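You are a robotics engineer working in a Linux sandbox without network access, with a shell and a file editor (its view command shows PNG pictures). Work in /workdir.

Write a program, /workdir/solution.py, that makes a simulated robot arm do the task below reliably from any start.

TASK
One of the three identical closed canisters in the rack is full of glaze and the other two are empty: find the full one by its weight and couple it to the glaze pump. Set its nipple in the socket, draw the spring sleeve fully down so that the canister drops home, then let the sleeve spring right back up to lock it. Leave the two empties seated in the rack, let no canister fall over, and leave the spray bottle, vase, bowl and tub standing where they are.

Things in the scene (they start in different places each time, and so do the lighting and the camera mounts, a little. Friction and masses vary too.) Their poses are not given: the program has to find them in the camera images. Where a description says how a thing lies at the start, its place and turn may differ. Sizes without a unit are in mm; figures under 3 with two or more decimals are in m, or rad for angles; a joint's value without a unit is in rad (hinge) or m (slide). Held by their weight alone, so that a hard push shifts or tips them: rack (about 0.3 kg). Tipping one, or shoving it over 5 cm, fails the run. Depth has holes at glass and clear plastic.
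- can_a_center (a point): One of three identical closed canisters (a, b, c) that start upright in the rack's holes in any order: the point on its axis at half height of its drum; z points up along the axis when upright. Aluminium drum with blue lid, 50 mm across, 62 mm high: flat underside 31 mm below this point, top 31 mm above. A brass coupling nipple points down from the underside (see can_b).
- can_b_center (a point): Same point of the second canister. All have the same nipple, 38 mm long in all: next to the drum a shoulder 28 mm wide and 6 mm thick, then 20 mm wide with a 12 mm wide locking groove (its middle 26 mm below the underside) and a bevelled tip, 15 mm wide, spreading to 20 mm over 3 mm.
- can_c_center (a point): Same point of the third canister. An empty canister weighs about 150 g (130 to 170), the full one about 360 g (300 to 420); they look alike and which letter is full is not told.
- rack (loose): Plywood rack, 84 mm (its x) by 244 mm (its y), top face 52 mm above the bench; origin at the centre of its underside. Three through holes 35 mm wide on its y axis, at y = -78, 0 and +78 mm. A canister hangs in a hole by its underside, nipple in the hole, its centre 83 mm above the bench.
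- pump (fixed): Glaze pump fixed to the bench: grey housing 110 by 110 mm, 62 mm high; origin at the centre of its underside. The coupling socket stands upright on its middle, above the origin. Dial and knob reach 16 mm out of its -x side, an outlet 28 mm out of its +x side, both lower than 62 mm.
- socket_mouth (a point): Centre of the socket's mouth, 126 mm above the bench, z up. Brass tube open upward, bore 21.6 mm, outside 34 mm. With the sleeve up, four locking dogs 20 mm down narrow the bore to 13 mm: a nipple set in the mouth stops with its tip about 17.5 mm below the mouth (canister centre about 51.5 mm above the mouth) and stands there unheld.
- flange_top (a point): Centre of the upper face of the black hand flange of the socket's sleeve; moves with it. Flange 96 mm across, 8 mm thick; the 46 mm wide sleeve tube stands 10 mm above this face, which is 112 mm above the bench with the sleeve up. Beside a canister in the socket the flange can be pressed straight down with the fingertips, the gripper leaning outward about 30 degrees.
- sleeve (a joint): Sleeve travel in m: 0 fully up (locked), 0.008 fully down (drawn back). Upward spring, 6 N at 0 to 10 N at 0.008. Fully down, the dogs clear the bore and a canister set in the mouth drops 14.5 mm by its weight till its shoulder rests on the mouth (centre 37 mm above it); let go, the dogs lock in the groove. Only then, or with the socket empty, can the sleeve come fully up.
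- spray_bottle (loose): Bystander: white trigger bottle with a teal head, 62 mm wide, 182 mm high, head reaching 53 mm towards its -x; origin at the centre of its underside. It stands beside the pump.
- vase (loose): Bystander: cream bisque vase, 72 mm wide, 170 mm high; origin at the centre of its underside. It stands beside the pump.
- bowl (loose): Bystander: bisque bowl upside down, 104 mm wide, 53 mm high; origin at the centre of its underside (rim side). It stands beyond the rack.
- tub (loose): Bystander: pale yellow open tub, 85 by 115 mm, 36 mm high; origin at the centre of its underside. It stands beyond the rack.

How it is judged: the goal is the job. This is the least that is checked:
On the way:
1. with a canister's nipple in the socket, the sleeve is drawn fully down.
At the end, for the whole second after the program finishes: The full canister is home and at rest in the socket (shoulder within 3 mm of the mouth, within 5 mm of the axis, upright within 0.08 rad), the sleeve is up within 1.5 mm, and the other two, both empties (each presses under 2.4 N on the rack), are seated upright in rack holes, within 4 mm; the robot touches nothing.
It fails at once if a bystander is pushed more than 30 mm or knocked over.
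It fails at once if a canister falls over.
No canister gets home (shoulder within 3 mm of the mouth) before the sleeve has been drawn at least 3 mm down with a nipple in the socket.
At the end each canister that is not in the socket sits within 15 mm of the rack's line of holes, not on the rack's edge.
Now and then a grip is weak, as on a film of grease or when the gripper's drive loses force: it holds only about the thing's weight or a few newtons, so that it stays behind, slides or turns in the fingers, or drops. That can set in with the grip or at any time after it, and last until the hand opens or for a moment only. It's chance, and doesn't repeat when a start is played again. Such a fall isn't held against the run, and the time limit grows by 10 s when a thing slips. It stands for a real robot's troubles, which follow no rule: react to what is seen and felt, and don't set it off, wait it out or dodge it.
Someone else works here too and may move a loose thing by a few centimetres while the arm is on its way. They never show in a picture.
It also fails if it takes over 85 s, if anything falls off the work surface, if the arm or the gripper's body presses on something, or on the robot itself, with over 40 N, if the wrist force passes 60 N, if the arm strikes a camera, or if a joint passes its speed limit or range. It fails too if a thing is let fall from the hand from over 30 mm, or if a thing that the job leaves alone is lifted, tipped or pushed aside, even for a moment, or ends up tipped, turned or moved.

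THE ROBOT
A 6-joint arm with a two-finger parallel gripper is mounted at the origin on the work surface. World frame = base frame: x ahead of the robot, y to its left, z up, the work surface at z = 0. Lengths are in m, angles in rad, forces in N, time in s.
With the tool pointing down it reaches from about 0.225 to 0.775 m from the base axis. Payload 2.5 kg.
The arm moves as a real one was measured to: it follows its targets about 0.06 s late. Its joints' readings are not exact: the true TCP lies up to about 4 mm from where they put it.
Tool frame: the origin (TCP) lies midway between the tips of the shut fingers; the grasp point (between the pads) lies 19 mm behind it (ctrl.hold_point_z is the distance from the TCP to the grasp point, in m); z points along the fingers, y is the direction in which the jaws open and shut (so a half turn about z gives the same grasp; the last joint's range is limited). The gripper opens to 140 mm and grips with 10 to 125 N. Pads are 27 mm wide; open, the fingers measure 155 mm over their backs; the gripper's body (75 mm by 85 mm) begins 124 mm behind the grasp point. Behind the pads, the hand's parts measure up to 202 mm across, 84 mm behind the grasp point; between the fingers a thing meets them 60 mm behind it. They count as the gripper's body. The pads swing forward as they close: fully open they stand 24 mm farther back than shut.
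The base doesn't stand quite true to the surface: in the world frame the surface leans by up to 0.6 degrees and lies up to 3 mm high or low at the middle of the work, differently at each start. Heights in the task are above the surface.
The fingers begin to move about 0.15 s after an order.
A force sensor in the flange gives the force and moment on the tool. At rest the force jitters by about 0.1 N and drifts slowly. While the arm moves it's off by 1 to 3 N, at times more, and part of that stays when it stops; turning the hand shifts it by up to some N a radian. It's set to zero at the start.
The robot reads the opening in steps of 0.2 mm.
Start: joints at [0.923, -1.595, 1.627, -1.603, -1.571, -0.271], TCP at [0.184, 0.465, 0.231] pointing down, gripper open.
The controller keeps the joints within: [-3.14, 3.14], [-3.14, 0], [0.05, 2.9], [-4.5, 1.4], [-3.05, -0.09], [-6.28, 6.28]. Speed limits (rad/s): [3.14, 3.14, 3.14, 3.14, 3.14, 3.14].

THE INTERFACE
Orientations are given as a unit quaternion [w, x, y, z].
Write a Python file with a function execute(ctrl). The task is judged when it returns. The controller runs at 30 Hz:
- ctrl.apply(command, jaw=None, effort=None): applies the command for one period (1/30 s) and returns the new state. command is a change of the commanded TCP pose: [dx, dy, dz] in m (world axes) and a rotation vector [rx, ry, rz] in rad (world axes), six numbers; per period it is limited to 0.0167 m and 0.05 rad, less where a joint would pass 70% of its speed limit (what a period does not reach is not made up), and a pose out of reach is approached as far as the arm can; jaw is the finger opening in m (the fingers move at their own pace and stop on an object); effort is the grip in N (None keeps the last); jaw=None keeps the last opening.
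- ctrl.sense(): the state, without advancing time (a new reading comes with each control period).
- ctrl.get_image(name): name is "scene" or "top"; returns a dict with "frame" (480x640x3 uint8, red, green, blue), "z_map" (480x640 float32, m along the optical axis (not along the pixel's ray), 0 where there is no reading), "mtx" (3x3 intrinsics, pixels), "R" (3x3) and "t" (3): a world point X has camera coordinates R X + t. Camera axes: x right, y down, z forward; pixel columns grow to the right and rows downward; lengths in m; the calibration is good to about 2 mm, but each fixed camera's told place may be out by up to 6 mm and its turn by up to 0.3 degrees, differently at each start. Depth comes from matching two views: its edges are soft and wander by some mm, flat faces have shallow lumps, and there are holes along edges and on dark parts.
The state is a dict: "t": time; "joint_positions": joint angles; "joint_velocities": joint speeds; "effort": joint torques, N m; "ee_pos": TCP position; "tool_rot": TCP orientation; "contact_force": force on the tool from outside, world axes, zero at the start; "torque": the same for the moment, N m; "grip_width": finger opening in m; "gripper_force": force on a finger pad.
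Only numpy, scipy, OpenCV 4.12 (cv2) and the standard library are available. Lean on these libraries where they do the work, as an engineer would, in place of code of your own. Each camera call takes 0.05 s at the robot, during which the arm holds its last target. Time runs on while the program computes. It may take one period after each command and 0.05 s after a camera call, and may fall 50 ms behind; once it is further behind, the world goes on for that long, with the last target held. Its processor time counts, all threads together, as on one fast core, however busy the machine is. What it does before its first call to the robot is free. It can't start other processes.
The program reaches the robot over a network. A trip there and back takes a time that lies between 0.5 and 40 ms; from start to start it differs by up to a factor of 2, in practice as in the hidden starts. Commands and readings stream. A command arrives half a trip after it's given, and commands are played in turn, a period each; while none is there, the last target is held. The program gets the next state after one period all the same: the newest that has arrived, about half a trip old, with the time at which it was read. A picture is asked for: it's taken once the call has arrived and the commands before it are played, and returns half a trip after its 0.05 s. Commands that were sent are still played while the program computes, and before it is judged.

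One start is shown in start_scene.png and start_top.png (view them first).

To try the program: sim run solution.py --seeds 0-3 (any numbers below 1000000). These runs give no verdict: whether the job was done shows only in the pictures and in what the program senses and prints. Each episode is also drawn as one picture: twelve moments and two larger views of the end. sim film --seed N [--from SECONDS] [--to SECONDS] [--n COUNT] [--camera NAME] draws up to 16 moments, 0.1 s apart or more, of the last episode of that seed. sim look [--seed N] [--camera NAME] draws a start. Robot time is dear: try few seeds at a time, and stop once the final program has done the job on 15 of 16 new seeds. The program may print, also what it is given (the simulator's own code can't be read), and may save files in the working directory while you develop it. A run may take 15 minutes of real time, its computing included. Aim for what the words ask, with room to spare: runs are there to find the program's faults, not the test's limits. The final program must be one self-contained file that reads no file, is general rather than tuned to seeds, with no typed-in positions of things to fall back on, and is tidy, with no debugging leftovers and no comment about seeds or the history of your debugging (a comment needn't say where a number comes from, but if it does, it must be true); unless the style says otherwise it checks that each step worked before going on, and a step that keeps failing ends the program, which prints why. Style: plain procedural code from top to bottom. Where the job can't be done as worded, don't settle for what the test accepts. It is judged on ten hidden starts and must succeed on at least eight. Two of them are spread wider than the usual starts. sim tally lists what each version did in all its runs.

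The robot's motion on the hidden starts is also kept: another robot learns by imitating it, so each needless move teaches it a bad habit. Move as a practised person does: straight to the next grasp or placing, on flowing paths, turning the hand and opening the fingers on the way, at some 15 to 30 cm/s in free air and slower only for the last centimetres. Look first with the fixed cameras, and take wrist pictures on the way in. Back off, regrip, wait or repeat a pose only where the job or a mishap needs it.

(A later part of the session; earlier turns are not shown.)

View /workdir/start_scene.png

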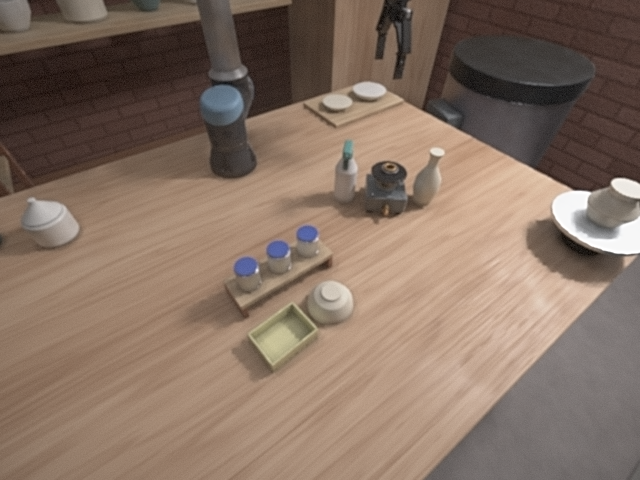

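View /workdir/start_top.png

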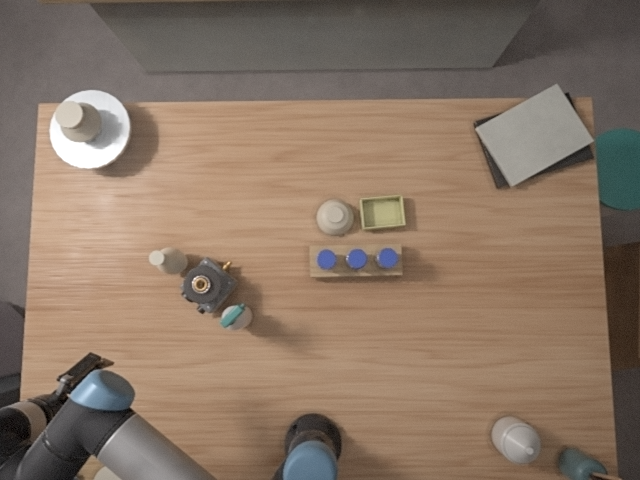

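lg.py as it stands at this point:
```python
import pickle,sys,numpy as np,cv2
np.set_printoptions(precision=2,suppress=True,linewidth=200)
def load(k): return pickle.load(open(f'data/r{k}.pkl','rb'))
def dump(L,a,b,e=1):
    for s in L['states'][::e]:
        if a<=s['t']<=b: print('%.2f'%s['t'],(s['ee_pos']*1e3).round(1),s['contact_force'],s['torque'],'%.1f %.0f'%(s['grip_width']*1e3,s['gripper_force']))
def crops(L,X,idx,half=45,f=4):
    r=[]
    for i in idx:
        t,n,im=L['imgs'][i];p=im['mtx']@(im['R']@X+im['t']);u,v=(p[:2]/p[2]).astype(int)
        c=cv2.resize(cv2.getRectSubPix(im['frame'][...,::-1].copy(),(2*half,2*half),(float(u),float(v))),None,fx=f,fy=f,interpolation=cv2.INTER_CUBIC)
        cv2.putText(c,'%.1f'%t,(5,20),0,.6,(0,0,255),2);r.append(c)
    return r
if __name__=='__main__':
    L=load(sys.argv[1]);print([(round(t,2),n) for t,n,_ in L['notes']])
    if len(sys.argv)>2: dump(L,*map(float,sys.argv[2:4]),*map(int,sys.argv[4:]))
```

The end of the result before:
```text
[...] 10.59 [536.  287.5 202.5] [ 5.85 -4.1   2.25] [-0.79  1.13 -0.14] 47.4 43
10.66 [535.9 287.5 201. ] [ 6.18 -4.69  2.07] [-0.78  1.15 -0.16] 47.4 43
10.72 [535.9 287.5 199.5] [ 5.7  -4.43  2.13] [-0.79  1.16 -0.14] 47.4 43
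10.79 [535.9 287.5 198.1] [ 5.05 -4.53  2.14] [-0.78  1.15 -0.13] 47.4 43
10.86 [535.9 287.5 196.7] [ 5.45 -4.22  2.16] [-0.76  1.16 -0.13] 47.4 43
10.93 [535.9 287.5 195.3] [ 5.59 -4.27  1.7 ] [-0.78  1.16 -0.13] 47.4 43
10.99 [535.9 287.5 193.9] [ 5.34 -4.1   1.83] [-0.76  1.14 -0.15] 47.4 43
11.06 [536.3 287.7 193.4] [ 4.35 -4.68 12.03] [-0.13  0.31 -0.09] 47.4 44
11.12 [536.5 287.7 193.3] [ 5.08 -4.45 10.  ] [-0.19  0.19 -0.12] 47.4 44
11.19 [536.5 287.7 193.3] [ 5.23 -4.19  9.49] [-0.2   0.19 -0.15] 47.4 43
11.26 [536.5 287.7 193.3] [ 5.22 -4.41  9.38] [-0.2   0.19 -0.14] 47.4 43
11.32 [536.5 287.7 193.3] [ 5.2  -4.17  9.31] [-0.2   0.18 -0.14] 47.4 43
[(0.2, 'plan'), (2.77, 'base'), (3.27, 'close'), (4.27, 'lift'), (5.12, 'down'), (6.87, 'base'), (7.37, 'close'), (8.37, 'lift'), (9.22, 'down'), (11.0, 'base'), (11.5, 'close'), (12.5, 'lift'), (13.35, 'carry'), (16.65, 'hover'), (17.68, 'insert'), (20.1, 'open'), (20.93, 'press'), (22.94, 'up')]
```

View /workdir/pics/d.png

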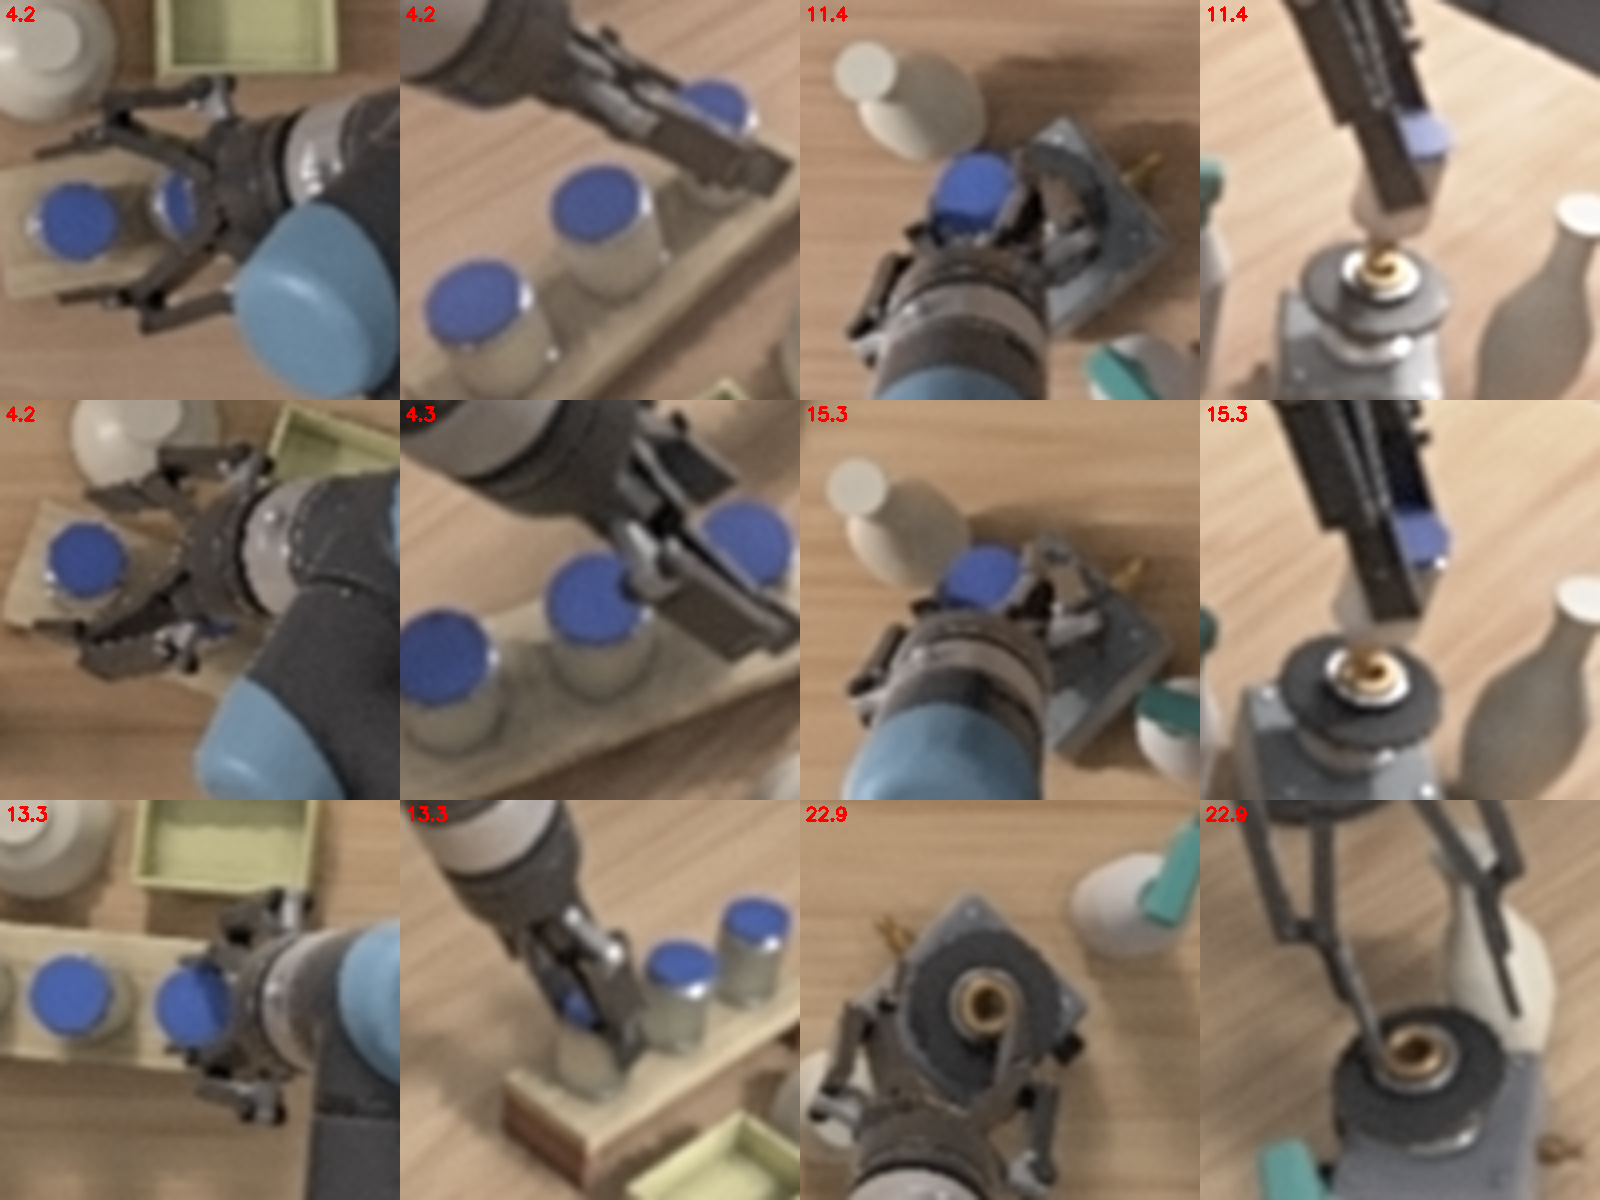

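```bash
cd /workdir; python3 lg.py 293 4.5 7 2;python3 lg.py 293 9.5 16 2;  python3 lg.py 817 3.2 5.5 2; python3 lg.py 817 11.4 14.6 2;python3 lg.py 817 21.6 23.8; python3 lg.py 630 8.1 8.4
```

```text
[(0.18, 'plan'), (4.28, 'base'), (4.78, 'close'), (5.78, 'lift'), (6.63, 'down'), (8.38, 'base'), (8.88, 'close'), (9.88, 'lift'), (10.73, 'carry'), (13.53, 'hover'), (14.27, 'insert')]
4.52 [647.3 -52.4  75.9] [-0.05 -0.75  0.21] [-0.94  0.33 -0.01] 85.0 0
4.58 [647.3 -52.4  75.9] [-0.05 -0.56  0.43] [-0.93  0.34 -0.  ] 85.0 0
4.65 [647.3 -52.4  75.9] [ 0.12 -0.7   0.15] [-0.91  0.33  0.  ] 85.0 0
4.72 [647.3 -52.4  75.9] [ 0.04 -0.64  0.25] [-0.93  0.34  0.  ] 85.0 0
4.78 [647.3 -52.4  75.9] [-0.04 -0.56  0.3 ] [-0.93  0.34 -0.  ] 85.0 0
4.85 [647.3 -52.4  75.9] [ 0.08 -0.62  0.13] [-0.93  0.32  0.01] 85.0 0
4.92 [647.3 -52.4  75.9] [ 0.02 -0.59  0.28] [-0.93  0.32 -0.01] 85.0 0
4.98 [647.3 -52.4  75.9] [-0.02 -0.6  -0.18] [-0.93  0.32 -0.01] 77.0 0
5.05 [647.3 -52.4  75.9] [-0.14 -0.5   0.26] [-0.93  0.31  0.  ] 60.6 0
5.12 [647.6 -52.4  76.3] [-1.51 -0.14  1.23] [-0.72  0.49  0.12] 48.9 40
5.18 [647.5 -52.4  76.2] [-0.33 -0.77  3.28] [-0.46  0.15  0.01] 48.9 40
5.25 [647.5 -52.4  76.2] [-0.36 -0.7   3.44] [-0.47  0.15  0.01] 48.9 40
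5.32 [647.5 -52.4  76.2] [-0.12 -0.66  3.29] [-0.47  0.13  0.01] 48.9 40
5.38 [647.5 -52.4  76.2] [-0.31 -0.86  3.27] [-0.48  0.13  0.01] 48.9 40
5.45 [647.5 -52.4  76.2] [-0.09 -0.89  3.39] [-0.48  0.14  0.01] 48.9 40
5.52 [647.5 -52.4  76.2] [-0.3  -0.72  3.6 ] [-0.46  0.15  0.01] 48.9 40
5.58 [647.5 -52.4  76.2] [-0.43 -0.67  3.63] [-0.46  0.15  0.01] 48.9 40
5.65 [647.5 -52.4  76.2] [-0.26 -0.67  3.19] [-0.48  0.15 -0.  ] 48.9 40
5.72 [647.5 -52.4  76.2] [-0.39 -0.76  3.41] [-0.47  0.13  0.01] 48.9 40
5.78 [647.5 -52.4  76.2] [-0.38 -0.57  3.59] [-0.48  0.14  0.01] 48.9 40
5.85 [647.5 -52.4  76.3] [ 0.27 -0.89 -0.2 ] [-0.95  0.21 -0.08] 48.9 40
5.92 [647.2 -52.4  77.2] [-0.4  -0.76 -1.66] [-1.13  0.44  0.01] 48.9 40
5.98 [647.2 -52.4  78.8] [-0.19 -0.51 -1.44] [-1.11  0.41 -0.02] 48.9 40
6.05 [647.3 -52.5  79.8] [-0.45 -0.4  -1.27] [-1.1   0.39 -0.02] 48.9 40
6.12 [647.3 -52.5  79.8] [-0.26 -0.47 -1.89] [-1.13  0.41 -0.  ] 48.9 40
6.18 [647.2 -52.4  79.7] [-0.18 -0.41 -1.82] [-1.13  0.42 -0.02] 48.9 40
6.25 [647.2 -52.4  79.7] [-0.01 -0.63 -1.94] [-1.12  0.41 -0.01] 48.9 40
6.32 [647.2 -52.4  79.7] [-0.1  -0.62 -1.87] [-1.11  0.4  -0.  ] 48.9 40
6.38 [647.2 -52.4  79.7] [-0.08 -0.52 -1.71] [-1.12  0.41 -0.01] 48.9 40
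6.45 [647.2 -52.4  79.7] [-0.11 -0.57 -1.69] [-1.11  0.41 -0.02] 48.9 40
6.52 [647.2 -52.4  79.7] [-0.27 -0.5  -1.79] [-1.11  0.4   0.01] 48.9 40
6.70 [647.2 -52.5  79.6] [ 0.14 -0.54 -1.46] [-1.07  0.41 -0.01] 48.9 40
6.77 [647.3 -52.5  78.4] [ 0.63 -0.36 -1.67] [-1.11  0.41 -0.01] 48.9 40
6.83 [647.2 -52.4  76.6] [ 0.26 -0.6  -1.43] [-1.16  0.4  -0.01] 48.9 40
6.90 [647.5 -52.3  76.2] [-1.41 -0.42  5.41] [-0.09  0.39  0.22] 48.9 40
6.97 [647.5 -52.4  76.2] [-1.12 -0.25  4.14] [-0.21  0.34  0.18] 48.9 40
[(0.18, 'plan'), (4.28, 'base'), (4.78, 'close'), (5.78, 'lift'), (6.63, 'down'), (8.38, 'base'), (8.88, 'close'), (9.88, 'lift'), (10.73, 'carry'), (13.53, 'hover'), (14.27, 'insert')]
9.55 [ 621.9 -123.7   75.6] [-0.27 -0.56  3.07] [-0.51  0.08 -0.  ] 48.8 40
9.62 [ 621.9 -123.7   75.6] [-0.15 -0.67  2.94] [-0.51  0.09  0.01] 48.8 40
9.68 [ 621.9 -123.7   75.6] [-0.08 -0.61  3.13] [-0.5   0.08 -0.  ] 48.8 40
9.75 [ 621.9 -123.7   75.6] [-0.2  -0.72  3.24] [-0.51  0.09  0.01] 48.8 40
9.82 [ 621.9 -123.7   75.6] [-0.27 -0.56  2.75] [-0.52  0.07 -0.01] 48.8 40
9.88 [ 621.9 -123.7   75.6] [-0.1 -0.6  3. ] [-0.51  0.08  0.  ] 48.8 40
9.95 [ 621.8 -123.6   75.7] [ 0.94 -0.44 -1.35] [-1.08  0.05 -0.13] 48.8 40
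10.02 [ 621.4 -123.6   76.3] [-0.31 -0.3  -4.35] [-1.48  0.57  0.01] 48.8 40
10.08 [ 621.4 -123.6   77.9] [-0.05 -0.47 -3.83] [-1.42  0.55  0.  ] 48.8 40
10.15 [ 621.5 -123.6   78.9] [ 0.09 -0.66 -4.03] [-1.42  0.52 -0.02] 48.8 40
10.22 [ 621.4 -123.6   78.9] [ 0.02 -0.57 -4.29] [-1.45  0.54 -0.  ] 48.8 40
10.28 [ 621.4 -123.6   78.8] [ 0.09 -0.47 -4.32] [-1.45  0.53  0.  ] 48.8 40
10.35 [ 621.4 -123.6   78.8] [-0.13 -0.62 -4.43] [-1.46  0.54  0.  ] 48.8 40
10.42 [ 621.4 -123.6   78.8] [-0.05 -0.5  -4.33] [-1.46  0.54 -0.01] 48.8 40
10.48 [ 621.4 -123.6   78.8] [ 0.05 -0.7  -4.49] [-1.45  0.54 -0.01] 48.8 40
10.55 [ 621.4 -123.6   78.8] [ 0.06 -0.45 -4.45] [-1.45  0.53 -0.01] 48.8 40
10.62 [ 621.4 -123.6   78.8] [-0.   -0.69 -4.31] [-1.45  0.54 -0.01] 48.8 40
10.80 [ 621.3 -123.5   79.3] [-0.21 -0.66 -4.98] [-1.52  0.59  0.01] 48.8 40
10.87 [ 621.2 -123.5   81.7] [-0.07 -0.9  -5.5 ] [-1.56  0.53 -0.02] 48.8 40
10.93 [ 621.1 -123.5   87.1] [-0.22 -0.75 -5.7 ] [-1.59  0.58  0.  ] 48.8 40
11.00 [ 621.1 -123.6   96.5] [-0.03 -0.63 -5.87] [-1.58  0.55 -0.02] 48.8 40
11.07 [ 621.1 -123.7  109.4] [-0.94 -0.82 -4.78] [-1.58  0.55 -0.02] 48.8 40
11.13 [ 621.1 -123.9  125.9] [-0.62 -0.05 -5.43] [-1.54  0.58  0.  ] 48.8 40
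11.20 [ 621.3 -124.2  144.5] [ 0.34 -0.21 -3.46] [-1.46  0.5  -0.03] 48.8 40
11.27 [ 621.3 -124.4  163.3] [ 0.04 -0.25 -4.52] [-1.46  0.5  -0.01] 48.8 40
11.33 [ 621.3 -124.6  181.9] [-1.26 -1.11 -5.15] [-1.46  0.52 -0.02] 48.8 40
11.40 [ 621.3 -124.8  200.5] [ 0.   -1.42 -3.59] [-1.44  0.58 -0.04] 48.8 40
11.47 [ 621.3 -124.9  219.1] [ 0.55 -1.55 -4.14] [-1.51  0.62 -0.04] 48.8 40
11.53 [ 621.3 -123.2  237.4] [ 0.04 -2.45 -3.73] [-1.57  0.65 -0.07] 48.8 40
11.60 [ 621.6 -118.   253.8] [-0.66 -2.81 -2.48] [-1.47  0.66 -0.06] 48.8 40
11.67 [ 621.9 -108.8  266.1] [-0.23 -2.52 -3.28] [-1.47  0.69 -0.1 ] 48.8 40
11.73 [622.5 -95.5 274.4] [-0.15 -2.26 -2.24] [-1.47  0.73 -0.1 ] 48.8 40
11.80 [623.1 -78.2 278.9] [-1.48 -2.08 -1.49] [-1.23  0.8  -0.05] 48.8 40
11.87 [623.6 -59.5 280. ] [-0.   -2.73 -3.1 ] [-1.2   0.93 -0.02] 48.8 40
11.93 [624.1 -40.7 280. ] [-0.43 -1.66 -2.69] [-1.17  1.01 -0.02] 48.8 40
12.00 [624.7 -22.  280.1] [-1.15 -2.5  -3.01] [-1.12  1.09 -0.01] 48.8 40
12.07 [625.4  -3.4 280.2] [-0.61 -1.51 -4.  ] [-1.05  1.14  0.  ] 48.8 40
12.13 [626.   15.2 280.4] [-0.5  -1.75 -5.06] [-1.02  1.21 -0.01] 48.8 40
12.20 [626.6  33.8 280.5] [-0.71 -3.02 -3.6 ] [-0.94  1.24 -0.02] 48.8 40
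12.27 [627.3  52.4 280.7] [-0.61 -3.25 -3.49] [-0.88  1.28 -0.01] 48.8 40
12.33 [627.9  71.  280.8] [-0.94 -1.8  -3.5 ] [-0.82  1.33 -0.01] 48.8 40
12.40 [628.6  89.6 281. ] [-1.97 -1.09 -3.15] [-0.76  1.37 -0.01] 48.8 40
12.47 [629.2 108.2 281.2] [-2.21 -3.33 -3.99] [-0.7   1.38 -0.02] 48.8 40
12.53 [629.9 126.8 281.3] [-1.89 -2.48 -4.96] [-0.65  1.41 -0.03] 48.8 40
12.60 [630.6 145.4 281.5] [-2.73 -2.67 -4.26] [-0.6   1.42 -0.02] 48.8 40
12.67 [631.2 164.  281.7] [-1.97 -2.22 -3.41] [-0.58  1.42 -0.01] 48.8 40
12.73 [631.9 182.6 281.7] [-0.96 -2.08 -3.02] [-0.53  1.41 -0.02] 48.8 40
12.80 [632.7 201.1 280.5] [-1.81 -0.34 -2.03] [-0.39  1.32  0.05] 48.8 40
12.87 [633.3 217.9 276. ] [-2.21  1.58 -1.63] [-0.2   1.3   0.13] 48.8 40
12.93 [633.6 230.1 268.1] [-2.11  0.01 -2.37] [-0.2   1.33  0.14] 48.8 40
13.00 [634.  237.4 257.3] [-2.1  -0.34 -2.41] [-0.22  1.31  0.13] 48.8 40
13.07 [634.1 240.3 243.2] [-1.83 -0.5  -3.03] [-0.36  1.35  0.07] 48.8 40
13.13 [633.9 240.4 227.8] [-1.98 -1.16 -4.7 ] [-0.6   1.55 -0.03] 48.8 40
13.20 [633.8 240.3 215.6] [-1.76 -1.98 -5.41] [-0.61  1.54 -0.04] 48.8 40
13.27 [633.8 240.3 207.4] [-1.83 -0.48 -5.1 ] [-0.6   1.52 -0.03] 48.8 40
13.33 [633.8 240.3 203.2] [-2.08 -1.64 -4.61] [-0.6   1.51 -0.01] 48.8 40
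13.40 [633.9 240.3 201.6] [-2.09 -1.99 -4.25] [-0.59  1.5  -0.01] 48.8 40
13.47 [634.  240.3 201.6] [-2.27 -1.83 -3.49] [-0.55  1.41 -0.03] 48.8 40
13.53 [634.  240.3 201.8] [-2.31 -1.67 -3.62] [-0.56  1.4  -0.02] 48.8 40
13.72 [634.1 240.1 201.8] [-2.14 -1.34 -3.52] [-0.45  1.42  0.02] 48.8 40
13.78 [634.  239.2 201.8] [-1.97 -2.21 -3.85] [-0.62  1.43 -0.06] 48.8 40
13.85 [634.1 238.8 201.8] [-2.05 -1.95 -3.71] [-0.58  1.42 -0.02] 48.8 40
13.92 [634.1 238.8 201.8] [-1.84 -1.54 -3.8 ] [-0.55  1.4  -0.  ] 48.8 40
13.98 [634.1 238.8 201.8] [-1.93 -1.71 -3.92] [-0.55  1.43 -0.  ] 48.8 40
14.05 [634.  238.8 201.8] [-1.68 -1.6  -3.65] [-0.56  1.44 -0.03] 48.8 40
14.12 [634.1 238.8 201.8] [-1.98 -1.62 -3.96] [-0.56  1.43 -0.03] 48.8 40
14.30 [634.1 238.8 201.8] [-1.75 -1.58 -3.44] [-0.56  1.41 -0.03] 48.8 40
14.37 [634.1 238.9 201. ] [-1.72 -1.74 -3.62] [-0.54  1.38 -0.02] 48.8 40
14.43 [634.1 238.9 199.5] [-2.09 -1.88 -3.86] [-0.56  1.44 -0.03] 48.8 40
14.50 [634.  238.9 198.1] [-2.02 -1.96 -3.66] [-0.56  1.41 -0.02] 48.8 40
14.57 [634.1 238.9 196.7] [-2.18 -1.37 -3.33] [-0.56  1.44 -0.02] 48.8 40
14.63 [634.1 238.9 195.3] [-2.06 -1.44 -3.21] [-0.57  1.43 -0.03] 48.8 40
14.70 [634.1 238.9 193.9] [-1.88 -1.66 -3.34] [-0.57  1.42 -0.03] 48.8 40
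14.77 [634.1 238.9 192.5] [-2.13 -1.42 -3.57] [-0.56  1.43 -0.02] 48.8 40
14.83 [634.1 238.9 191.1] [-2.4  -1.68 -3.57] [-0.56  1.42 -0.02] 48.8 40
14.90 [634.4 239.  190.2] [-3.3  -1.51  4.64] [-0.06  0.71  0.06] 48.8 41
14.97 [634.7 239.2 190. ] [-4.49 -1.93  7.92] [-0.02  0.54  0.03] 48.8 41
15.03 [634.7 239.1 190.1] [-3.92 -1.9   6.61] [-0.06  0.62  0.03] 48.8 41
15.10 [634.7 239.1 190.1] [-4.09 -1.62  6.39] [-0.08  0.64  0.04] 48.8 41
15.17 [634.7 239.1 190.1] [-3.97 -1.65  6.24] [-0.08  0.65  0.04] 48.8 41
[(0.2, 'plan'), (2.77, 'base'), (3.27, 'close'), (4.27, 'lift'), (5.12, 'down'), (6.87, 'base'), (7.37, 'close'), (8.37, 'lift'), (9.22, 'down'), (11.0, 'base'), (11.5, 'close'), (12.5, 'lift'), (13.35, 'carry'), (16.65, 'hover'), (17.68, 'insert'), (20.1, 'open'), (20.93, 'press'), (22.94, 'up')]
3.20 [464.3 435.5  76.5] [ 1.37 -0.41 -2.47] [-1.03  0.07 -0.03] 85.0 0
3.27 [464.3 435.5  76.5] [ 1.29 -0.53 -2.56] [-1.    0.09 -0.01] 85.0 0
3.33 [464.3 435.5  76.5] [ 1.34 -0.55 -2.58] [-0.99  0.08 -0.02] 85.0 0
3.40 [464.3 435.5  76.5] [ 1.29 -0.48 -2.28] [-1.    0.06 -0.02] 85.0 0
3.47 [464.3 435.5  76.5] [ 1.42 -0.5  -2.62] [-1.    0.06 -0.02] 77.0 0
3.53 [464.3 435.5  76.5] [ 1.25 -0.46 -2.58] [-1.    0.08 -0.02] 60.6 0
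3.60 [464.5 435.6  76.9] [-0.27 -1.27 -1.42] [-0.8   0.2   0.09] 48.9 40
3.67 [464.5 435.6  76.9] [ 1.43 -0.46  0.22] [-0.56 -0.04 -0.03] 48.9 40
3.73 [464.5 435.6  76.9] [ 1.36 -0.65  0.27] [-0.55 -0.03 -0.03] 48.9 40
3.80 [464.5 435.6  76.9] [ 1.61 -0.56  0.21] [-0.55 -0.04 -0.05] 48.9 40
3.87 [464.5 435.6  76.9] [ 1.5  -0.47  0.13] [-0.55 -0.03 -0.04] 48.9 40
3.93 [464.5 435.6  76.9] [ 1.36 -0.51  0.35] [-0.57 -0.04 -0.03] 48.9 40
4.00 [464.5 435.6  76.9] [ 1.53 -0.44  0.25] [-0.56 -0.03 -0.04] 48.9 40
4.07 [464.5 435.6  76.9] [ 1.76 -0.44  0.31] [-0.55 -0.05 -0.03] 48.9 40
4.13 [464.5 435.6  76.9] [ 1.49 -0.6   0.09] [-0.57 -0.04 -0.05] 48.9 40
4.20 [464.5 435.6  76.9] [ 1.46 -0.6   0.21] [-0.55 -0.03 -0.04] 48.9 40
4.27 [464.5 435.6  76.9] [ 1.41 -0.56  0.24] [-0.56 -0.04 -0.02] 48.9 40
4.33 [464.4 435.6  77. ] [ 1.81 -0.14 -2.74] [-0.92 -0.08 -0.06] 48.9 40
4.40 [464.1 435.3  77.7] [ 1.15 -0.53 -4.39] [-1.29  0.11 -0.  ] 48.9 40
4.47 [464.2 435.4  79.4] [ 1.36 -0.58 -4.42] [-1.25  0.1  -0.01] 48.9 40
4.53 [464.3 435.4  80.4] [ 1.51 -0.6  -4.33] [-1.23  0.1  -0.01] 48.9 40
4.60 [464.3 435.4  80.4] [ 1.61 -0.73 -4.68] [-1.28  0.1  -0.03] 48.9 40
4.67 [464.2 435.4  80.3] [ 1.33 -0.82 -4.61] [-1.27  0.11 -0.02] 48.9 40
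4.73 [464.2 435.4  80.3] [ 1.36 -0.79 -4.61] [-1.27  0.11 -0.02] 48.9 40
4.80 [464.2 435.4  80.3] [ 1.5  -0.46 -4.53] [-1.25  0.11 -0.02] 48.9 40
4.87 [464.2 435.4  80.3] [ 1.56 -0.72 -4.64] [-1.26  0.09 -0.02] 48.9 40
4.93 [464.2 435.4  80.3] [ 1.32 -0.6  -4.51] [-1.26  0.11 -0.03] 48.9 40
5.00 [464.2 435.4  80.3] [ 1.29 -0.8  -4.56] [-1.26  0.1  -0.01] 48.9 40
5.18 [464.2 435.4  80.2] [ 1.26 -0.59 -3.81] [-1.22  0.09 -0.02] 48.9 40
5.25 [464.3 435.4  79. ] [ 1.24 -0.28 -4.61] [-1.25  0.1  -0.03] 48.9 40
5.32 [464.2 435.4  77.2] [ 1.3  -0.48 -3.93] [-1.28  0.09 -0.03] 48.9 40
5.38 [464.4 435.6  76.9] [ 0.19 -1.47  2.81] [-0.46  0.3   0.16] 48.9 40
5.45 [464.4 435.7  76.9] [ 0.27 -1.19  1.56] [-0.53  0.27  0.13] 48.9 40
[(0.2, 'plan'), (2.77, 'base'), (3.27, 'close'), (4.27, 'lift'), (5.12, 'down'), (6.87, 'base'), (7.37, 'close'), (8.37, 'lift'), (9.22, 'down'), (11.0, 'base'), (11.5, 'close'), (12.5, 'lift'), (13.35, 'carry'), (16.65, 'hover'), (17.68, 'insert'), (20.1, 'open'), (20.93, 'press'), (22.94, 'up')]
11.40 [452.7 280.5  76.1] [ 1.67 -0.14 -2.69] [-0.99  0.08 -0.03] 85.0 0
11.47 [452.7 280.5  76.1] [ 1.83 -0.14 -2.91] [-1.01  0.08 -0.02] 85.0 0
11.53 [452.7 280.5  76.1] [ 1.73 -0.23 -2.84] [-1.01  0.09 -0.01] 85.0 0
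11.60 [452.7 280.5  76.1] [ 1.65 -0.05 -2.76] [-1.    0.09 -0.02] 85.0 0
11.67 [452.7 280.5  76.1] [ 1.69 -0.32 -3.06] [-1.02  0.09 -0.03] 84.0 0
11.73 [452.7 280.5  76.1] [ 1.67 -0.09 -3.14] [-1.    0.08 -0.02] 68.8 0
11.80 [452.8 280.5  76.2] [7.08 0.97 1.61] [-0.4  -0.95 -0.54] 52.3 1
11.87 [453.1 280.6  76.6] [ 1.35 -0.8   2.13] [-0.37 -0.09 -0.02] 48.8 40
11.93 [453.1 280.6  76.6] [ 1.46 -0.94  1.99] [-0.4  -0.1  -0.03] 48.8 40
12.00 [453.1 280.6  76.6] [ 1.57 -1.13  1.8 ] [-0.4  -0.1  -0.01] 48.8 40
12.07 [452.9 280.5  76.4] [ 1.61 -1.44 -0.06] [-0.74 -0.05 -0.02] 47.8 32
12.13 [452.9 280.5  76.3] [ 1.95 -0.37 -2.58] [-0.92 -0.19 -0.1 ] 48.6 5
12.20 [452.8 280.5  76.2] [ 2.02 -0.25 -2.67] [-0.93 -0.13 -0.1 ] 48.8 4
12.27 [452.8 280.5  76.2] [ 2.01 -0.43 -2.55] [-0.94 -0.14 -0.08] 48.8 3
12.33 [452.8 280.5  76.2] [ 1.96 -0.55 -2.32] [-0.92 -0.13 -0.07] 48.8 3
12.40 [452.8 280.5  76.2] [ 1.99 -0.56 -2.33] [-0.92 -0.12 -0.09] 48.8 3
12.47 [452.8 280.5  76.2] [ 2.04 -0.43 -2.29] [-0.94 -0.13 -0.09] 48.8 3
12.53 [452.8 280.5  76.2] [ 2.07 -0.4  -2.82] [-0.97 -0.17 -0.1 ] 48.8 3
12.60 [452.7 280.4  76.8] [ 2.31 -0.44 -3.13] [-1.1  -0.26 -0.15] 48.8 3
12.67 [452.8 280.4  78.4] [ 2.   -0.39 -2.58] [-1.07 -0.15 -0.09] 48.8 3
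12.73 [452.8 280.4  79.9] [ 1.24 -0.66 -2.25] [-1.02  0.03 -0.02] 48.8 3
12.80 [452.8 280.4  80.2] [ 1.52 -0.36 -2.94] [-1.05 -0.02 -0.03] 48.8 3
12.87 [452.8 280.4  80.2] [ 1.66 -0.49 -2.78] [-1.02 -0.13 -0.09] 48.8 3
12.93 [452.8 280.4  80.2] [ 1.59 -0.38 -2.69] [-0.99 -0.1  -0.07] 48.8 3
13.00 [452.8 280.4  80.2] [ 1.69 -0.62 -2.59] [-1.01 -0.1  -0.07] 48.8 3
13.07 [452.8 280.4  80.2] [ 1.72 -0.6  -2.53] [-1.   -0.1  -0.07] 48.8 3
13.13 [452.8 280.4  80.2] [ 1.59 -0.68 -2.36] [-1.   -0.11 -0.08] 48.8 3
13.20 [452.8 280.4  80.2] [ 1.57 -0.7  -2.51] [-1.   -0.12 -0.08] 48.8 3
13.38 [452.8 280.4  80.2] [ 2.09  0.02 -3.65] [-1.07 -0.24 -0.14] 48.8 4
13.45 [452.7 280.4  81.7] [ 2.05 -0.91 -3.5 ] [-1.12 -0.22 -0.13] 48.8 4
13.52 [452.6 280.4  85.4] [ 2.37 -0.46 -4.76] [-1.17 -0.25 -0.15] 48.8 3
13.58 [452.6 280.4  92.8] [ 1.45 -0.87 -4.63] [-1.16 -0.2  -0.16] 48.8 3
13.65 [452.7 280.3 104.1] [ 3.16 -0.55 -5.04] [-1.16 -0.18 -0.18] 48.6 3
13.72 [452.9 280.3 118.9] [ 2.03 -1.56 -4.87] [-1.24 -0.32 -0.24] 46.6 1
13.78 [453.1 280.3 136.8] [ 1.21 -1.21 -2.97] [-1.03  0.06 -0.01] 30.4 0
13.85 [453.4 280.2 155.7] [ 2.56 -0.12 -4.38] [-1.01  0.03 -0.05] 30.0 0
13.92 [453.6 280.1 174.4] [ 1.59 -0.77 -2.6 ] [-1.01  0.05 -0.04] 30.0 0
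13.98 [453.8 280.1 193. ] [ 1.6  -0.42 -2.33] [-1.04  0.07 -0.05] 30.0 0
14.05 [453.9 280.  211.7] [ 1.59 -1.97 -2.05] [-0.99  0.11 -0.03] 30.0 0
14.12 [454.  279.2 230.3] [ 1.61 -0.38 -3.14] [-0.86  0.15 -0.02] 30.0 0
14.18 [453.7 275.4 248.1] [ 2.45 -0.75 -0.34] [-0.73  0.22 -0.01] 30.0 0
14.25 [453.1 267.7 262.3] [-0.25 -1.21  0.25] [-0.7   0.27  0.01] 30.0 0
14.32 [452.1 256.2 272.2] [-0.51 -0.16 -1.28] [-0.7   0.3   0.01] 30.0 0
14.38 [450.8 241.3 278.3] [-1.6  -2.06 -0.38] [-0.81  0.39  0.02] 30.0 0
14.45 [449.3 225.8 280.5] [-3.2  -1.04 -2.42] [-0.85  0.51 -0.01] 30.0 0
14.52 [447.8 210.8 280.6] [-3.47 -1.57 -2.66] [-0.85  0.58 -0.01] 30.0 0
14.58 [446.4 196.3 280.5] [-3.87 -1.52 -2.97] [-0.82  0.63 -0.01] 30.0 0
[(0.2, 'plan'), (2.77, 'base'), (3.27, 'close'), (4.27, 'lift'), (5.12, 'down'), (6.87, 'base'), (7.37, 'close'), (8.37, 'lift'), (9.22, 'down'), (11.0, 'base'), (11.5, 'close'), (12.5, 'lift'), (13.35, 'carry'), (16.65, 'hover'), (17.68, 'insert'), (20.1, 'open'), (20.93, 'press'), (22.94, 'up')]
21.62 [ 407.6 -138.   130.7] [-12.08   2.2   -2.15] [ 0.35  0.87 -0.1 ] 70.0 0
21.66 [ 407.6 -138.   130.7] [-12.07   2.37  -1.77] [ 0.35  0.86 -0.09] 70.0 0
21.69 [ 407.7 -138.   130.5] [-12.06   2.49  -1.49] [ 0.35  0.85 -0.09] 70.0 0
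21.73 [ 407.7 -138.   130.1] [-12.17   1.87  -1.54] [ 0.36  0.87 -0.1 ] 70.0 0
21.76 [ 407.6 -138.   129.6] [-12.     2.39  -1.87] [ 0.35  0.88 -0.11] 70.0 0
21.79 [ 407.6 -138.   129.1] [-11.67   2.63  -2.11] [ 0.37  0.88 -0.1 ] 70.0 0
21.82 [ 407.6 -138.   128.5] [-11.86   2.47  -1.7 ] [ 0.36  0.87 -0.09] 70.0 0
21.86 [ 407.6 -138.   128. ] [-12.13   2.56  -1.64] [ 0.36  0.85 -0.09] 70.0 0
21.89 [ 407.6 -138.   127.5] [-12.3    2.08  -2.08] [ 0.36  0.88 -0.1 ] 70.0 0
21.93 [ 407.6 -138.   127. ] [-12.27   2.02  -2.31] [ 0.36  0.88 -0.09] 70.0 0
21.96 [ 407.6 -138.   126.5] [-12.24   2.24  -2.31] [ 0.36  0.88 -0.1 ] 70.0 0
21.99 [ 407.6 -138.   126. ] [-12.28   2.07  -2.16] [ 0.35  0.89 -0.11] 70.0 0
22.02 [ 407.6 -138.   125.5] [-12.23   2.19  -2.2 ] [ 0.35  0.87 -0.1 ] 70.0 0
22.06 [ 407.6 -138.   125.1] [-12.36   2.37  -0.46] [ 0.22  0.7  -0.1 ] 70.0 1
22.09 [ 407.7 -138.1  124.8] [-13.83   3.59   3.31] [ 0.26  0.75 -0.11] 70.0 3
22.12 [ 407.7 -138.2  124.4] [-14.53   4.05   2.95] [ 0.41  0.92 -0.1 ] 70.0 3
22.16 [ 407.8 -138.2  123.9] [-14.74   4.24   3.77] [ 0.37  0.93 -0.11] 70.0 3
22.19 [ 407.8 -138.2  123.5] [-15.57   4.64   5.35] [ 0.34  0.93 -0.13] 70.0 4
22.23 [ 407.8 -138.3  123.1] [-16.45   4.84   7.57] [ 0.31  0.97 -0.16] 70.0 4
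22.26 [ 407.9 -138.4  122.8] [-18.11   6.05  10.32] [ 0.3   1.1  -0.21] 70.0 6
22.29 [ 407.9 -138.5  122.5] [-20.36   6.8   13.53] [ 0.33  1.25 -0.24] 70.0 7
22.32 [ 408.  -138.6  122.2] [-22.16   7.65  15.89] [ 0.27  1.35 -0.33] 70.0 8
22.36 [ 408.  -138.7  121.9] [-23.67   8.02  18.73] [ 0.16  1.39 -0.4 ] 70.0 9
22.39 [ 408.1 -138.8  121.8] [-24.36   8.57  19.64] [ 0.22  1.49 -0.41] 70.0 10
22.43 [ 408.1 -138.8  121.8] [-24.65   8.83  19.3 ] [ 0.29  1.58 -0.39] 70.0 10
22.46 [ 408.1 -138.8  121.8] [-24.57   8.67  19.36] [ 0.34  1.6  -0.39] 70.0 10
22.49 [ 408.1 -138.8  121.8] [-24.52   8.78  19.31] [ 0.32  1.61 -0.38] 70.0 10
22.52 [ 408.1 -138.8  121.8] [-24.6    8.51  19.06] [ 0.32  1.59 -0.38] 70.0 10
22.56 [ 408.1 -138.8  121.8] [-24.26   8.42  19.14] [ 0.31  1.58 -0.38] 70.0 10
22.59 [ 408.1 -138.8  121.8] [-24.45   8.69  19.1 ] [ 0.32  1.57 -0.38] 70.0 9
22.62 [ 408.1 -138.8  121.8] [-24.59   8.51  18.94] [ 0.3  1.6 -0.4] 70.0 9
22.66 [ 408.1 -138.8  121.8] [-24.37   8.71  18.96] [ 0.31  1.59 -0.38] 70.0 9
22.69 [ 408.1 -138.8  121.8] [-24.29   8.55  18.99] [ 0.31  1.59 -0.38] 70.0 9
22.73 [ 408.1 -138.8  121.8] [-24.22   8.66  18.86] [ 0.3   1.58 -0.38] 70.0 9
22.76 [ 408.1 -138.8  121.8] [-24.35   8.48  18.98] [ 0.32  1.59 -0.39] 70.0 9
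22.79 [ 408.1 -138.8  121.8] [-24.27   8.63  18.96] [ 0.32  1.58 -0.39] 70.0 9
22.82 [ 408.1 -138.8  121.8] [-24.32   8.6   18.83] [ 0.31  1.58 -0.4 ] 70.0 9
22.98 [ 408.1 -138.8  121.8] [-24.19   8.39  18.46] [ 0.29  1.55 -0.39] 70.0 9
23.01 [ 408.1 -138.8  122. ] [-22.38   7.53  15.93] [ 0.26  1.45 -0.37] 70.0 9
23.04 [ 408.  -138.7  122.3] [-19.14   5.37  10.59] [ 0.07  1.13 -0.35] 70.0 7
23.07 [ 407.9 -138.6  122.6] [-15.67   3.63   6.  ] [-0.13  0.8  -0.34] 70.0 5
23.11 [ 407.9 -138.5  123. ] [-13.54   2.17   2.68] [-0.22  0.56 -0.29] 70.0 4
23.14 [ 407.9 -138.4  123.5] [-12.36   2.08   2.53] [-0.18  0.28 -0.18] 70.0 3
23.18 [ 407.9 -138.3  124.1] [-11.89   2.26   2.4 ] [-0.11  0.25 -0.12] 70.0 3
23.21 [ 407.9 -138.3  124.7] [-11.77   2.34   2.16] [-0.09  0.29 -0.11] 70.0 2
23.24 [ 407.9 -138.2  125.3] [-11.82   2.35  -1.31] [ 0.27  0.69 -0.07] 70.0 1
23.27 [ 407.7 -138.1  125.6] [-12.06   2.26  -2.61] [ 0.34  0.89 -0.09] 70.0 0
23.31 [ 407.6 -138.   126.1] [-11.91   2.03  -2.65] [ 0.36  0.9  -0.1 ] 70.0 0
23.34 [ 407.6 -138.   126.7] [-12.49   2.12  -2.71] [ 0.35  0.87 -0.11] 70.0 0
23.38 [ 407.6 -138.   127.3] [-12.11   1.95  -2.57] [ 0.37  0.89 -0.13] 70.0 0
23.41 [ 407.6 -138.   127.9] [-12.1    2.17  -2.58] [ 0.36  0.88 -0.11] 70.0 0
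23.44 [ 407.6 -138.   128.6] [-11.94   2.2   -3.04] [ 0.35  0.88 -0.1 ] 70.0 0
23.48 [ 407.6 -138.   129.2] [-11.84   2.2   -2.91] [ 0.36  0.88 -0.09] 70.0 0
23.51 [ 407.6 -138.   129.9] [-11.84   2.26  -2.83] [ 0.37  0.89 -0.11] 70.0 0
23.54 [ 407.6 -138.   130.5] [-12.05   2.56  -2.85] [ 0.35  0.89 -0.1 ] 70.0 0
23.57 [ 407.6 -138.   131.2] [-12.08   2.42  -2.73] [ 0.36  0.88 -0.08] 70.0 0
23.61 [ 407.6 -138.   131.8] [-12.03   2.29  -2.82] [ 0.36  0.88 -0.1 ] 70.0 0
23.64 [ 407.6 -138.   132.5] [-12.3    2.27  -2.91] [ 0.36  0.87 -0.1 ] 70.0 0
23.68 [ 407.6 -138.   133.1] [-12.14   2.14  -2.73] [ 0.36  0.88 -0.1 ] 70.0 0
23.71 [ 407.7 -138.   133.7] [-11.71   2.18  -3.02] [ 0.35  0.88 -0.09] 70.0 0
23.74 [ 407.7 -138.   134.4] [-12.12   2.04  -2.85] [ 0.34  0.87 -0.11] 70.0 0
23.77 [ 407.7 -138.1  134.9] [-11.76   2.11  -2.62] [ 0.35  0.86 -0.09] 70.0 0
[(0.17, 'plan'), (4.24, 'base'), (4.74, 'close'), (5.74, 'lift'), (6.59, 'carry'), (9.72, 'hover'), (10.49, 'insert')]
8.12 [463.4  16.7 282.4] [-0.07 -1.47  2.29] [-1.32  0.79 -0.02] 48.8 40
8.16 [465.9  25.6 282.5] [ 0.19 -2.05  1.62] [-1.3   0.83 -0.02] 48.8 40
8.19 [468.4  34.6 282.5] [ 1.22 -0.89  2.06] [-1.26  0.87 -0.02] 48.8 40
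8.22 [470.9  43.5 282.6] [-0.83 -5.93 -1.72] [-2.44  1.38 -0.16] 47.4 43
8.26 [473.4  52.4 282.5] [ 3.04 -2.44  1.41] [-1.18  0.93 -0.02] 47.4 43
8.29 [475.9  61.4 282.6] [ 3.33 -2.34  1.16] [-1.18  0.95 -0.04] 47.4 43
8.32 [478.4  70.3 282.7] [ 2.66 -4.32  2.48] [-1.16  0.98 -0.06] 47.4 43
8.36 [480.9  79.2 282.7] [ 2.32 -4.42  1.86] [-1.13  1.01 -0.08] 47.4 43
8.39 [483.4  88.2 282.7] [ 3.03 -3.05  2.63] [-1.1   1.04 -0.07] 47.4 43
```

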